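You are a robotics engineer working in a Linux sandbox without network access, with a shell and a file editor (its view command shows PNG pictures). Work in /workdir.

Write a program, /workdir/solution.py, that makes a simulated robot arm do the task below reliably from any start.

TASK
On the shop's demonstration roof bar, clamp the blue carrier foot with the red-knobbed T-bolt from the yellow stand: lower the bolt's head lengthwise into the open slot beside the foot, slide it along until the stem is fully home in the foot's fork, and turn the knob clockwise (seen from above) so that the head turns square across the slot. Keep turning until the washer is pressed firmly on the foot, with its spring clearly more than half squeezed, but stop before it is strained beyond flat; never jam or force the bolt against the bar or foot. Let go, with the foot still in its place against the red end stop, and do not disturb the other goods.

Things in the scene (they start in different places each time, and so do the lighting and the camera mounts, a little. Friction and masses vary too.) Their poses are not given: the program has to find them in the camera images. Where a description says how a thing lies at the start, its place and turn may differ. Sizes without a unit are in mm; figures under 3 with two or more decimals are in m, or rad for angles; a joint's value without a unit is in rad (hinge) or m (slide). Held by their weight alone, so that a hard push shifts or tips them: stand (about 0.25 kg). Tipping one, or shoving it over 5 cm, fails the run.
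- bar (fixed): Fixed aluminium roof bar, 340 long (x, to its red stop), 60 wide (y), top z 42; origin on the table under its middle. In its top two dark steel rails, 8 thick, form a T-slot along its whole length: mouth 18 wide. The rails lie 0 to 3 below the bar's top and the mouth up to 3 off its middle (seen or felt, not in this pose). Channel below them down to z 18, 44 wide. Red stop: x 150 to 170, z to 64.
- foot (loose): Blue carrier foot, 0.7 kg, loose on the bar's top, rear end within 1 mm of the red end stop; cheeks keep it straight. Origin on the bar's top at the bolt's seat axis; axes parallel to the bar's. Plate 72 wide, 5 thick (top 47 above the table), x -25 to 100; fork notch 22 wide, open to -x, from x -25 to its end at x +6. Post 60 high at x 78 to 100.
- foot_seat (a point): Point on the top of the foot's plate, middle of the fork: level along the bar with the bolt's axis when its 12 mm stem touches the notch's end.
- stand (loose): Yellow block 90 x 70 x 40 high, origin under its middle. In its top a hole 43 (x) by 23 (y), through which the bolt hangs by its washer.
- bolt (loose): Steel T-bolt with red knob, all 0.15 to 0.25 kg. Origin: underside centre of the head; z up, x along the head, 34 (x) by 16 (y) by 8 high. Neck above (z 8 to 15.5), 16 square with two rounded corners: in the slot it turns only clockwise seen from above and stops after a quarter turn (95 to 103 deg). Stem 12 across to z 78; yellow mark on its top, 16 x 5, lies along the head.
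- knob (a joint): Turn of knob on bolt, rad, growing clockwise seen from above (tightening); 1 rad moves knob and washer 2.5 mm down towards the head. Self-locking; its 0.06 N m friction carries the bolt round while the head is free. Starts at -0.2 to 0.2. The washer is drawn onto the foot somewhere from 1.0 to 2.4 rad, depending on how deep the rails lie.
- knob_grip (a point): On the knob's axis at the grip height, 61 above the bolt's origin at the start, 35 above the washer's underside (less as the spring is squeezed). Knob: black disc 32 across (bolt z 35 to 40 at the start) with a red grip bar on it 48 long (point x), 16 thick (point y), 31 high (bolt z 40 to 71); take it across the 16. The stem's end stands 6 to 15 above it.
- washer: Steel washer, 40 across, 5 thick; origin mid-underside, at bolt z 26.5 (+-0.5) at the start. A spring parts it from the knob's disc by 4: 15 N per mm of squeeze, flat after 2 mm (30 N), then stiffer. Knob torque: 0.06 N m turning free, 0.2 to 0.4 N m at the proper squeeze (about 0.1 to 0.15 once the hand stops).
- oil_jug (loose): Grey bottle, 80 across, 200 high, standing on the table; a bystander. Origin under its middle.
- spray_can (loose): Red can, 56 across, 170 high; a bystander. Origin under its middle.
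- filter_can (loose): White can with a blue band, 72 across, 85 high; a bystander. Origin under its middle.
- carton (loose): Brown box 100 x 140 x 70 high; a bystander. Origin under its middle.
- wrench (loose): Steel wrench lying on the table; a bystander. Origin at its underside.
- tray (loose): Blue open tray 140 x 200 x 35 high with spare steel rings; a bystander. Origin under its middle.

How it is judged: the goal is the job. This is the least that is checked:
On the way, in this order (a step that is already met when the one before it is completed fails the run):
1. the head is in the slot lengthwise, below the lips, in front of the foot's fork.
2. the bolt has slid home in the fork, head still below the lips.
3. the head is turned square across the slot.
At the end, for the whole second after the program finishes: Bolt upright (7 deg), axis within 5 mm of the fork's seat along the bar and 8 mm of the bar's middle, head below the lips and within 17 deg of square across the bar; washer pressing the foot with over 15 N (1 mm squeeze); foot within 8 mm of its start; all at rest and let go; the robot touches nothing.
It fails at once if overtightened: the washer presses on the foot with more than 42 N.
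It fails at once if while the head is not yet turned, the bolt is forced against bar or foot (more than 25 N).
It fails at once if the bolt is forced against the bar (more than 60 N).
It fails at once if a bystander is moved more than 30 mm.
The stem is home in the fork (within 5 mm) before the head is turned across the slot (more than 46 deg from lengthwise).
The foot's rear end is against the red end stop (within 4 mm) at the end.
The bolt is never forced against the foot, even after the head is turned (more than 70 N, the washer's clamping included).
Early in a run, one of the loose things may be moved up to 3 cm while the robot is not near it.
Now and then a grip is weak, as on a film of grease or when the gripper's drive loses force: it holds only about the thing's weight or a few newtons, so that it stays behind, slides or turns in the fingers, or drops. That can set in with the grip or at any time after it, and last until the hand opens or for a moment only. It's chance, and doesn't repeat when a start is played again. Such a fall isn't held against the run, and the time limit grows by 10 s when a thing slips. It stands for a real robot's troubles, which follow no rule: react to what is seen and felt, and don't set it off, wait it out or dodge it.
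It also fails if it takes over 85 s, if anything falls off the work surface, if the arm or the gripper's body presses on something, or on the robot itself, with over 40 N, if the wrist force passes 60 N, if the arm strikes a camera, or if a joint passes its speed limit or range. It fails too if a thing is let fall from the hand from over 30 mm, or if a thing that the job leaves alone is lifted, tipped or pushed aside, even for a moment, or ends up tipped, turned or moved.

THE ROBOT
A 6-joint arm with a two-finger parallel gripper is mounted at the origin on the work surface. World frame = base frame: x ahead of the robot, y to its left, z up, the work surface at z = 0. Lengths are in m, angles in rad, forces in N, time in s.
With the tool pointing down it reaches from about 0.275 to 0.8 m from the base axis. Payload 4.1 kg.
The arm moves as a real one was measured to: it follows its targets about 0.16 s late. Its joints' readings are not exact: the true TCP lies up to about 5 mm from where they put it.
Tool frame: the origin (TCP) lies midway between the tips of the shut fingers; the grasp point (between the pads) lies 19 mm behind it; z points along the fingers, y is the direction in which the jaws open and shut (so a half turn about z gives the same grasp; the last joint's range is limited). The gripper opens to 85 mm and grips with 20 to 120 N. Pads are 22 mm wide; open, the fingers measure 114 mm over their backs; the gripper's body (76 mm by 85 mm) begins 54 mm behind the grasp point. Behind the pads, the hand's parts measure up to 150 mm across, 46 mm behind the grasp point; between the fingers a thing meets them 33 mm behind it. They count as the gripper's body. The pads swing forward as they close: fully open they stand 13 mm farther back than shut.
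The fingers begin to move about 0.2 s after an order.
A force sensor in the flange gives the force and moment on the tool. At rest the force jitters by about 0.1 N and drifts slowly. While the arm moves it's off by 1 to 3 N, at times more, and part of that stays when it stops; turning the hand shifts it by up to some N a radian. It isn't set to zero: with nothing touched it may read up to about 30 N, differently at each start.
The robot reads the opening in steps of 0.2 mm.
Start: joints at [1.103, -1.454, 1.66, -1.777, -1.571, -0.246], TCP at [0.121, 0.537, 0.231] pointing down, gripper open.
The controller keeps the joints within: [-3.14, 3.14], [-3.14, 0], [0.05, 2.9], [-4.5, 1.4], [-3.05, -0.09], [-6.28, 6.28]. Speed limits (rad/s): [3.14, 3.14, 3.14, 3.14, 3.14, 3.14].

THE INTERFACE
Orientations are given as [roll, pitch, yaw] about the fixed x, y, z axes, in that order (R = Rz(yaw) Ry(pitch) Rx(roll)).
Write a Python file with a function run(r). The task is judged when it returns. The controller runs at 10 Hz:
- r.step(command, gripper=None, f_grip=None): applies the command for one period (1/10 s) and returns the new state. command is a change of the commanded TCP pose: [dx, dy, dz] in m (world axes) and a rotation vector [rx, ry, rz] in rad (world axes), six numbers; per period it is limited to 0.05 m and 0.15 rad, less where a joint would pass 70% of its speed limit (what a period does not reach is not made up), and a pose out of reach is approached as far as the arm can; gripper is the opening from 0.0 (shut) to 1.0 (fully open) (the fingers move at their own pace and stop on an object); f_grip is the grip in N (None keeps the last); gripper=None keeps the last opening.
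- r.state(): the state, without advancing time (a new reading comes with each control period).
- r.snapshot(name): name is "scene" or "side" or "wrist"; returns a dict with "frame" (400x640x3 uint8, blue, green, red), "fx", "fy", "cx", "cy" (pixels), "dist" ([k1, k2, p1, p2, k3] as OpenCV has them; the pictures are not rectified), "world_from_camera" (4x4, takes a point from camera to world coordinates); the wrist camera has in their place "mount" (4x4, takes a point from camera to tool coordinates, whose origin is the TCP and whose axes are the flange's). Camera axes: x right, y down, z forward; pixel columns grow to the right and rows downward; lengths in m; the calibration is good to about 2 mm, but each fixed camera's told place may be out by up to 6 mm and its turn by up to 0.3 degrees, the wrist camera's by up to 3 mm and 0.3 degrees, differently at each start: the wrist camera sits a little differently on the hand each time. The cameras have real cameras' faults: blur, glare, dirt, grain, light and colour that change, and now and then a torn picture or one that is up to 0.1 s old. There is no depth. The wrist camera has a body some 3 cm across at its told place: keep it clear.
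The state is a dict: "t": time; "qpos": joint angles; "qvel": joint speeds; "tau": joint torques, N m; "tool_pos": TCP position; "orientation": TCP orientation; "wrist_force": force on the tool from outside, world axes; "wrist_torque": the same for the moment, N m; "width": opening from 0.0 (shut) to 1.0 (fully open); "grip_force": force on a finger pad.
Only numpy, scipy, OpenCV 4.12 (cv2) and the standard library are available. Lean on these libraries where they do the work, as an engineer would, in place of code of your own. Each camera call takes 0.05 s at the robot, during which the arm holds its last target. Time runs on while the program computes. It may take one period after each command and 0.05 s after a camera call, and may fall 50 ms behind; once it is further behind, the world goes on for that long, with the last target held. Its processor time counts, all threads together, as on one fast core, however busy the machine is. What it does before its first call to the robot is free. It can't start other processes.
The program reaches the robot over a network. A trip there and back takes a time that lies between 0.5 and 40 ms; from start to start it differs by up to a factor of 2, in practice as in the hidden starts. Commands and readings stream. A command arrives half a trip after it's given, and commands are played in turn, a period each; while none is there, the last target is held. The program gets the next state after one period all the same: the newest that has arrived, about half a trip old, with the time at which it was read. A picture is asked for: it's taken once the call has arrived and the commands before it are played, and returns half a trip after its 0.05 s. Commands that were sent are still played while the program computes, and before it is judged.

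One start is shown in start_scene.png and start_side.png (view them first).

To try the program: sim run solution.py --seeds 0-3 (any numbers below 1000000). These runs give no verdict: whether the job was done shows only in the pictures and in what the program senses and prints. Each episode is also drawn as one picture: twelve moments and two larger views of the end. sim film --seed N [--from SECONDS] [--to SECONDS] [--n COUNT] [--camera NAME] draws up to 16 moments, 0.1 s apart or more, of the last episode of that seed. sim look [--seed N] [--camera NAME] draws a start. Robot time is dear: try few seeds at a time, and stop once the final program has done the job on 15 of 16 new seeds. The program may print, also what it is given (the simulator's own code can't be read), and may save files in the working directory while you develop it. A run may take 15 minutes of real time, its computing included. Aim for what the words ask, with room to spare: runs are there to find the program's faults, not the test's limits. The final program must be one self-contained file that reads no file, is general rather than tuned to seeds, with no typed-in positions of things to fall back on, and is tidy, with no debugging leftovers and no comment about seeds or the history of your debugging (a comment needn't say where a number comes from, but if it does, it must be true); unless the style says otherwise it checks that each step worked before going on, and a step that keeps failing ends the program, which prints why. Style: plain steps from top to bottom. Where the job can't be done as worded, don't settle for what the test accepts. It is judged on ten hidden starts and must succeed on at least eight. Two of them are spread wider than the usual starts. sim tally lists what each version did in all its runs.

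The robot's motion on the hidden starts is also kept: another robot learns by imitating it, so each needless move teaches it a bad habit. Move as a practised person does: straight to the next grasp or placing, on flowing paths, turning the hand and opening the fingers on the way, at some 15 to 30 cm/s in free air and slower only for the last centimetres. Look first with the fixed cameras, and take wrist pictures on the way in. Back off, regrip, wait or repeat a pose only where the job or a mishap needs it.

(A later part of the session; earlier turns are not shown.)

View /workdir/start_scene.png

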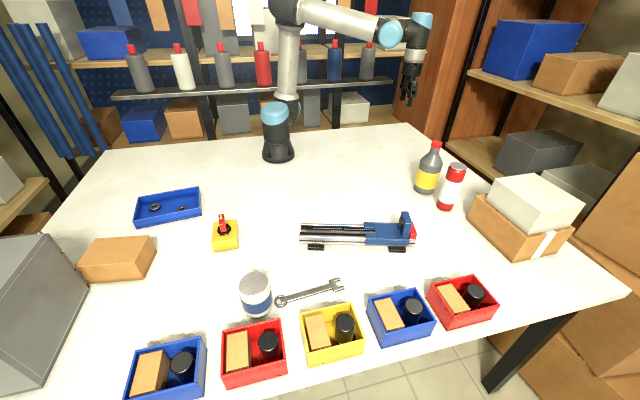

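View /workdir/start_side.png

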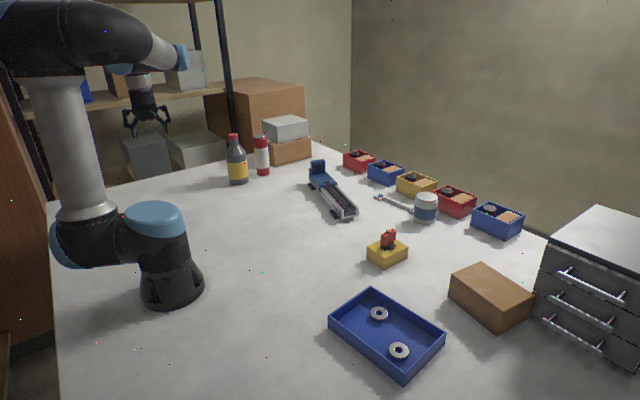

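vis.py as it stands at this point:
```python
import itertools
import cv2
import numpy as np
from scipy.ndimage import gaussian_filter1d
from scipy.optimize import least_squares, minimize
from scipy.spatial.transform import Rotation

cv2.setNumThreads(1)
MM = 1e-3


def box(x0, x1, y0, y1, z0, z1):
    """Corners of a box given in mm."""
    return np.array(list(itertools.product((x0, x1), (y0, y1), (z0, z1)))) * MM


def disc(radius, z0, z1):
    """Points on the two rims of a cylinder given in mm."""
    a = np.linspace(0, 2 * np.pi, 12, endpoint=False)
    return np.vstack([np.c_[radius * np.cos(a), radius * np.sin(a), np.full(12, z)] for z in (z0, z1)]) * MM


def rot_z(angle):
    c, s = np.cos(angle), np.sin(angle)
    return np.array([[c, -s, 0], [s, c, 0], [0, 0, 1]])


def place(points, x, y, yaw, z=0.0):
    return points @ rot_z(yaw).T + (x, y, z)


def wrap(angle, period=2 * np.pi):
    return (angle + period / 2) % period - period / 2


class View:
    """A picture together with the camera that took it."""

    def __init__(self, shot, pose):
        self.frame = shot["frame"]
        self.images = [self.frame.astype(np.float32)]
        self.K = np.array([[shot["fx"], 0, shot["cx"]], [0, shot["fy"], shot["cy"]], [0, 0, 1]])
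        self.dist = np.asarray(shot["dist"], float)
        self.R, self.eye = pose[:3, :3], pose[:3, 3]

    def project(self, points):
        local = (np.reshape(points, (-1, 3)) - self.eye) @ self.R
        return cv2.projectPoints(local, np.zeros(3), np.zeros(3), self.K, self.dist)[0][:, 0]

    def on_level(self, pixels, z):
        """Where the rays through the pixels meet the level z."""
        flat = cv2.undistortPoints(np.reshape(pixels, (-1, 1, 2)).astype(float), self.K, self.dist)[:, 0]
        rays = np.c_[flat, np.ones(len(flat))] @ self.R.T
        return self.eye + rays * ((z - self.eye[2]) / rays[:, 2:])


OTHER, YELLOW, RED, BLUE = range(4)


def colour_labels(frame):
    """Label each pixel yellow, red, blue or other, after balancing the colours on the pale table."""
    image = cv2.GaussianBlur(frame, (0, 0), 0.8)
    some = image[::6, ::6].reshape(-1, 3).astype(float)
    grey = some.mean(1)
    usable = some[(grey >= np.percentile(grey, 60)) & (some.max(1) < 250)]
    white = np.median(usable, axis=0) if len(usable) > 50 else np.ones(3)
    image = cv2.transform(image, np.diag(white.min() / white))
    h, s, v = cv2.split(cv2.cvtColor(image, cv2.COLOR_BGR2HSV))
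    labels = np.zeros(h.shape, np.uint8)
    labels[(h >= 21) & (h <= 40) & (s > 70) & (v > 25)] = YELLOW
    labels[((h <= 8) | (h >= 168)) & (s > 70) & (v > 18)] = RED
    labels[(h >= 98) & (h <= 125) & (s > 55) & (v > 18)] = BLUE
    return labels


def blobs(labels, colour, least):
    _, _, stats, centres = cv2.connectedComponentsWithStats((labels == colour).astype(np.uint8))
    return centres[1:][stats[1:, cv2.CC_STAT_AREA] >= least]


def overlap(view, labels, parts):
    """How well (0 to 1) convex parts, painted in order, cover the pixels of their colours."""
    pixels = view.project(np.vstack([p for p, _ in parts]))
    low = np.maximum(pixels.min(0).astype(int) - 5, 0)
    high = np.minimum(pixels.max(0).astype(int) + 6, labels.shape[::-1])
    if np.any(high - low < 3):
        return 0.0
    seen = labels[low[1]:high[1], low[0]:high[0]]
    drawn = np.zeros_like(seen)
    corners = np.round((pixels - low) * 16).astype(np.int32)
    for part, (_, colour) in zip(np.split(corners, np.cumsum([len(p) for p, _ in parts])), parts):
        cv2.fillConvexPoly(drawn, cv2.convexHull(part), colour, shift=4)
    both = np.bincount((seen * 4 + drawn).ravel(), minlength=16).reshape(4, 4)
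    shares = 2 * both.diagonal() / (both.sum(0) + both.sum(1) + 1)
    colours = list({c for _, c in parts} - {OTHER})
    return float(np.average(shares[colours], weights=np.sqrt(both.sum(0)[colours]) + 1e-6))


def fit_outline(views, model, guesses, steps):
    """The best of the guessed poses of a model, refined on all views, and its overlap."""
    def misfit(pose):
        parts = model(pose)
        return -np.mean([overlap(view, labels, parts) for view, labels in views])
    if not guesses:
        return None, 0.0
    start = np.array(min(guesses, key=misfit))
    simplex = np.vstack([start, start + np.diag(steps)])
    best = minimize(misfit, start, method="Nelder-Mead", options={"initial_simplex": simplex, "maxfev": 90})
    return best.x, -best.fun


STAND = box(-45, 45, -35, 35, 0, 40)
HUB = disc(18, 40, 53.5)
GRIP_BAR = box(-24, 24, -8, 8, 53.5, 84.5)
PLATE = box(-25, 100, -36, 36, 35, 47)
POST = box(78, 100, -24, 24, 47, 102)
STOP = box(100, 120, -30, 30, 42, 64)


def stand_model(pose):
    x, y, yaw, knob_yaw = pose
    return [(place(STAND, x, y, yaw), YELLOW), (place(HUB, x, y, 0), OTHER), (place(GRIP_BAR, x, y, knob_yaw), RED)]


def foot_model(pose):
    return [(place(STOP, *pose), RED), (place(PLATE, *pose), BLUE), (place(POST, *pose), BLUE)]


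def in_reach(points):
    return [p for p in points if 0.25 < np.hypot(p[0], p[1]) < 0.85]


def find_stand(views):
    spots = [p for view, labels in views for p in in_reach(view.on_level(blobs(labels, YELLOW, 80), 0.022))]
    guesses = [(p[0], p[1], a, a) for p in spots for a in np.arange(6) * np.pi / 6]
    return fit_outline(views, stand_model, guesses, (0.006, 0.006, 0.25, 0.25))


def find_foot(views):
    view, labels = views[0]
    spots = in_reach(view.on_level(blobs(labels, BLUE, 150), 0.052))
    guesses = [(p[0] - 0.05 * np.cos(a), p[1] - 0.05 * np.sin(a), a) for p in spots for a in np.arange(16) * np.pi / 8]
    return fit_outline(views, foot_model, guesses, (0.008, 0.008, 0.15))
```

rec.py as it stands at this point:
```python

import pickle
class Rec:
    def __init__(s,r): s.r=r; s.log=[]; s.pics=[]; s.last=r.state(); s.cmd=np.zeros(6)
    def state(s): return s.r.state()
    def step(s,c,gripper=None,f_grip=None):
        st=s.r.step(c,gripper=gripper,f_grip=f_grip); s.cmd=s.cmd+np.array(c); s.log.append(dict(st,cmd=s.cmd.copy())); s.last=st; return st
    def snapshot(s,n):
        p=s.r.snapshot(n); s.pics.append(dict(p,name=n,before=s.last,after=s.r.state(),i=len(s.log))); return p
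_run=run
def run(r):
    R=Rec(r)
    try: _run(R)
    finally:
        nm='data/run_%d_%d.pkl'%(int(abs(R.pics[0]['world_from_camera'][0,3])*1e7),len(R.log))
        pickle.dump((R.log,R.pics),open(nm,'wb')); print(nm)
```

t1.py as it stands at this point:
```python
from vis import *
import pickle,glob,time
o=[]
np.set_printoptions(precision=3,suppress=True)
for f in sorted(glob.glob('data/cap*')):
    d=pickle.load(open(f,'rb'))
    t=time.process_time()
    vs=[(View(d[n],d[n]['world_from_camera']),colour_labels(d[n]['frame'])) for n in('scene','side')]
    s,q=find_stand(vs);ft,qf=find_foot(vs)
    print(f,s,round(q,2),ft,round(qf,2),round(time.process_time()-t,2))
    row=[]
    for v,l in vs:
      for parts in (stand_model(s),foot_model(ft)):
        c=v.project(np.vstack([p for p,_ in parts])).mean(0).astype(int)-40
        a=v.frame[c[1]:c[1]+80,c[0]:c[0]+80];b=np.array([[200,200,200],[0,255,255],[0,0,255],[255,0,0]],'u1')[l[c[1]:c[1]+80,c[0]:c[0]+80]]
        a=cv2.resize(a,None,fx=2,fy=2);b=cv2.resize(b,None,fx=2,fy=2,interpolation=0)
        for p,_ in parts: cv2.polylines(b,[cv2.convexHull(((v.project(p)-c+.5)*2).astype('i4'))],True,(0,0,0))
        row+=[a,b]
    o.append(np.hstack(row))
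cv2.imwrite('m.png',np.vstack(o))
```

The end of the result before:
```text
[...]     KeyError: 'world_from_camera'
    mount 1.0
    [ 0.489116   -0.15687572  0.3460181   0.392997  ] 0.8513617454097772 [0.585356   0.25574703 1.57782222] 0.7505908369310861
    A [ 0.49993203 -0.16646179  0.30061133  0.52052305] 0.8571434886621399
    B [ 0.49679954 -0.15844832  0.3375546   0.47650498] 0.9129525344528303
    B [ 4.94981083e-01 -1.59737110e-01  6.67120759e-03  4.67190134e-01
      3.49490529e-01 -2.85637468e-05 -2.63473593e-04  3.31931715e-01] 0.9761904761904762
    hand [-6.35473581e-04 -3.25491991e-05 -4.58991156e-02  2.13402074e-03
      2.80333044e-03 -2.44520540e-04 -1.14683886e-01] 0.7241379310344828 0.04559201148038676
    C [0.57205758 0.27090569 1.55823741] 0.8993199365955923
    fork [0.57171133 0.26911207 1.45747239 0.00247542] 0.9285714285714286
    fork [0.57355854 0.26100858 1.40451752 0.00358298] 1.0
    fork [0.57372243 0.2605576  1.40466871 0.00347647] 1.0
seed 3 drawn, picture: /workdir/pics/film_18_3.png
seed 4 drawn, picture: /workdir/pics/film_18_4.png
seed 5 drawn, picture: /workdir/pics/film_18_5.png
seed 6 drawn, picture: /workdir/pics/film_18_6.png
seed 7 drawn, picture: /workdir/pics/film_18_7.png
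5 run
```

```bash
cd /workdir; sed -i "s/R.pics\[0\]\['world_from_camera'\]/R.pics[1]['world_from_camera']/" rec.py; python3 - <<'E'
s=open('vis.py').read()
s=s.replace("OTHER, YELLOW, RED, BLUE = range(4)","OTHER, YELLOW, RED, BLUE, DARK = range(5)")
s=s.replace('''    labels[(h >= 21)''','''    labels[v < 0.5 * white.min()] = DARK
    labels[(h >= 21)''')
s=s.replace("(s > 55) & (v > 18)","(s > 50) & (v > 0.12 * white.min())")
s=s.replace('''    both = np.bincount((seen * 4 + drawn).ravel(), minlength=16).reshape(4, 4)
''','''    near = cv2.dilate(drawn, np.ones((11, 11), np.uint8)) > 0
    both = np.bincount((seen * 5 + drawn)[near], minlength=25).reshape(5, 5)
''')
a=s.index("def fit_outline");b=s.index("STAND =")
s=s[:a]+'''def fit_outline(views, model, guesses, steps, tries=1):
    """Refine the most promising guessed poses of a model on all views. Returns the best and its overlap."""
    def misfit(pose):
        parts = model(pose)
        return -np.mean([overlap(view, labels, parts) for view, labels in views])
    fits = [minimize(misfit, start, method="Nelder-Mead",
                     options={"initial_simplex": np.vstack([start, start + np.diag(steps)]), "maxfev": 70})
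            for start in np.array(sorted(guesses, key=misfit)[:tries])]
    return min(((fit.x, -fit.fun) for fit in fits), key=lambda fit: -fit[1], default=(None, 0.0))


'''+s[b:]
s=s.replace("STOP =","RAILS = box(-220, -25, -22, 22, 41, 42)\nSTOP =")
s=s.replace("return [(place(STOP","return [(place(RAILS, *pose), DARK), (place(STOP")
s=s.replace("(0.008, 0.008, 0.15))","(0.008, 0.008, 0.15), tries=2)")
open('vis.py','w').write(s)
E
sed -i 's/\[255,0,0\]\]/[255,0,0],[60,60,60]]/' t1.py; python3 t1.py
```

View /workdir/m.png

```text
data/cap_11574489.pkl [ 0.49  -0.157  0.272  0.387] 0.85 [-0.411  0.003  2.461] 0.6 0.29
data/cap_11579364.pkl [ 0.476 -0.128  0.145  0.173] 0.85 [-0.401 -0.024  2.121] 0.63 0.29
data/cap_11631999.pkl [ 0.521 -0.253  2.587  2.933] 0.88 [-0.35  -0.013  2.012] 0.64 0.32
/workdir/vis.py:91: RuntimeWarning: invalid value encountered in cast
  corners = np.round((pixels - low) * 16).astype(np.int32)
/workdir/vis.py:85: RuntimeWarning: invalid value encountered in cast
  low = np.maximum(pixels.min(0).astype(int) - 5, 0)
/workdir/vis.py:86: RuntimeWarning: invalid value encountered in cast
  high = np.minimum(pixels.max(0).astype(int) + 6, labels.shape[::-1])
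Traceback (most recent call last):
  File "/workdir/t1.py", line 16, in <module>
    a=cv2.resize(a,None,fx=2,fy=2);b=cv2.resize(b,None,fx=2,fy=2,interpolation=0)
cv2.error: OpenCV(4.12.0) /io/opencv/modules/imgproc/src/resize.cpp:4208: error: (-215:Assertion failed) !ssize.empty() in function 'resize'
```

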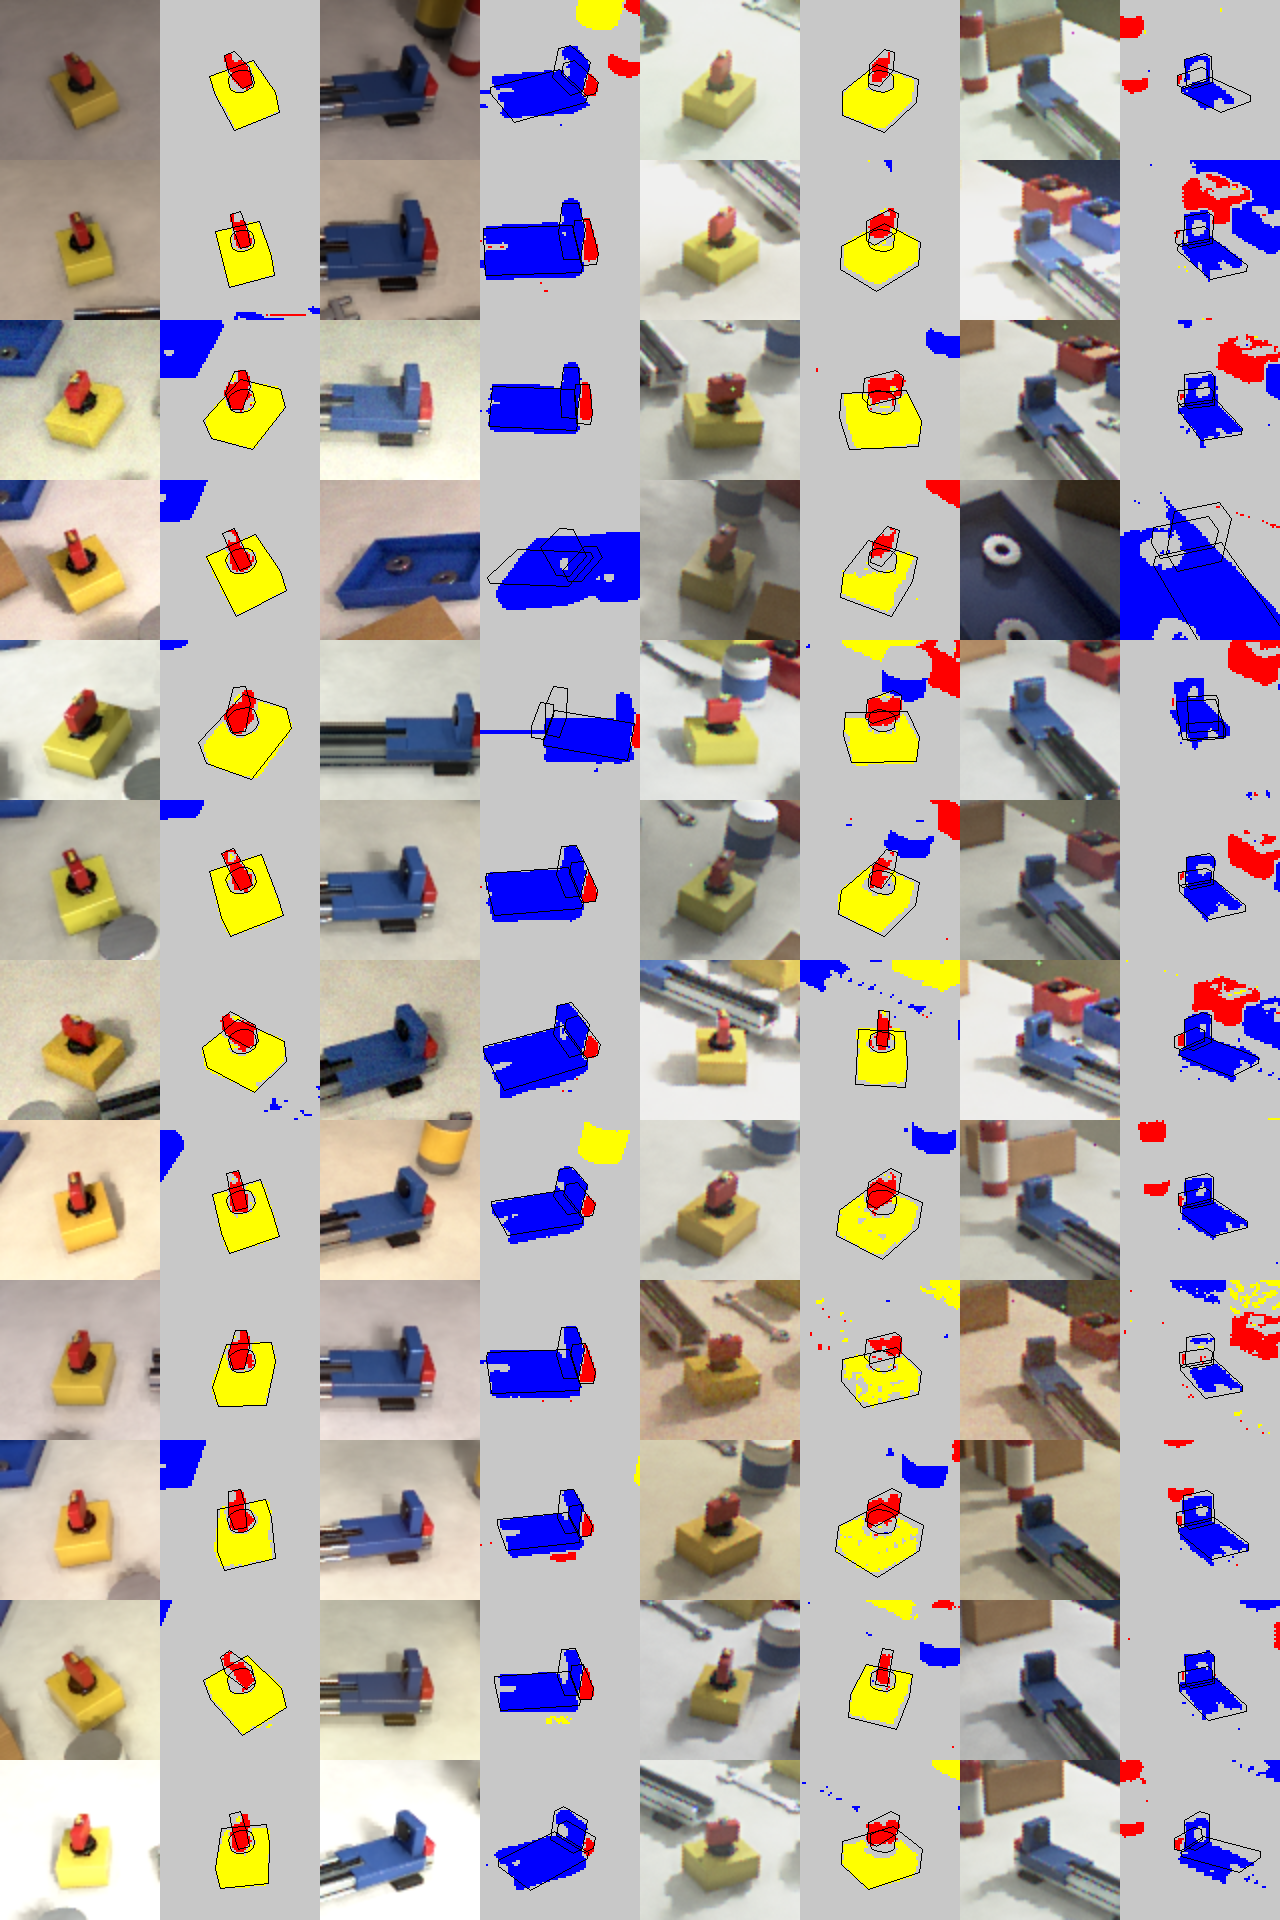

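```bash
cd /workdir; python3 - <<'E'
s=open('vis.py').read()
a=s.index("    shares = 2 *");b=s.index("    colours = list(")
s=s[:a]+'''    hits, area = both.diagonal(), both.sum(0)
    shares = hits / (area + 1) - (both.sum(1) - hits) / (both.sum() - area + 1)
'''+s[b:].replace("np.sqrt(both.sum(0)[colours])","np.sqrt(area[colours])")
s=s.replace("if 0.25 < np.hypot","if p[0] > 0 and 0.25 < np.hypot")
open('vis.py','w').write(s)
E
sed -i 's/^        c=v.project(np.vstack(\[p for p,_ in parts\]))/        c=v.project(np.vstack([p for p,_ in parts[-3:]]))/' t1.py; python3 t1.py
```

View /workdir/m.png

```text
data/cap_11574489.pkl [ 0.489 -0.157  0.303  0.328] 0.76 [0.571 0.262 1.432] 0.45 0.26
data/cap_11579364.pkl [ 0.476 -0.128  0.143  0.154] 0.76 [0.68  0.064 1.392] 0.54 0.26
data/cap_11631999.pkl [ 0.521 -0.253  2.614  2.905] 0.81 [0.595 0.072 1.25 ] 0.54 0.27
data/cap_11648624.pkl [ 0.573 -0.289  0.425  0.372] 0.7 [0.499 0.166 1.474] 0.38 0.25
data/cap_11659933.pkl [ 0.627 -0.22   2.537  2.946] 0.79 [0.576 0.105 1.285] 0.7 0.27
data/cap_11663568.pkl [ 0.596 -0.259  0.234  0.301] 0.77 [0.648 0.155 1.359] 0.64 0.26
data/cap_11695315.pkl [ 0.579 -0.162  0.779  0.744] 0.8 [0.683 0.074 1.695] 0.69 0.27
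data/cap_11707454.pkl [ 0.523 -0.249  0.22   0.229] 0.79 [0.568 0.26  1.622] 0.74 0.26
data/cap_11793034.pkl [ 0.552 -0.159 -0.251 -0.195] 0.73 [0.634 0.151 1.309] 0.49 0.26
data/cap_11817320.pkl [ 0.543 -0.263  0.037  0.309] 0.76 [0.486 0.17  1.49 ] 0.7 0.25
data/cap_11825082.pkl [ 0.61  -0.198  0.517  0.481] 0.74 [0.54  0.161 1.336] 0.74 0.26
data/cap_11965065.pkl [ 0.54  -0.143 -0.115  0.133] 0.75 [0.571 0.183 1.779] 0.52 0.26
```

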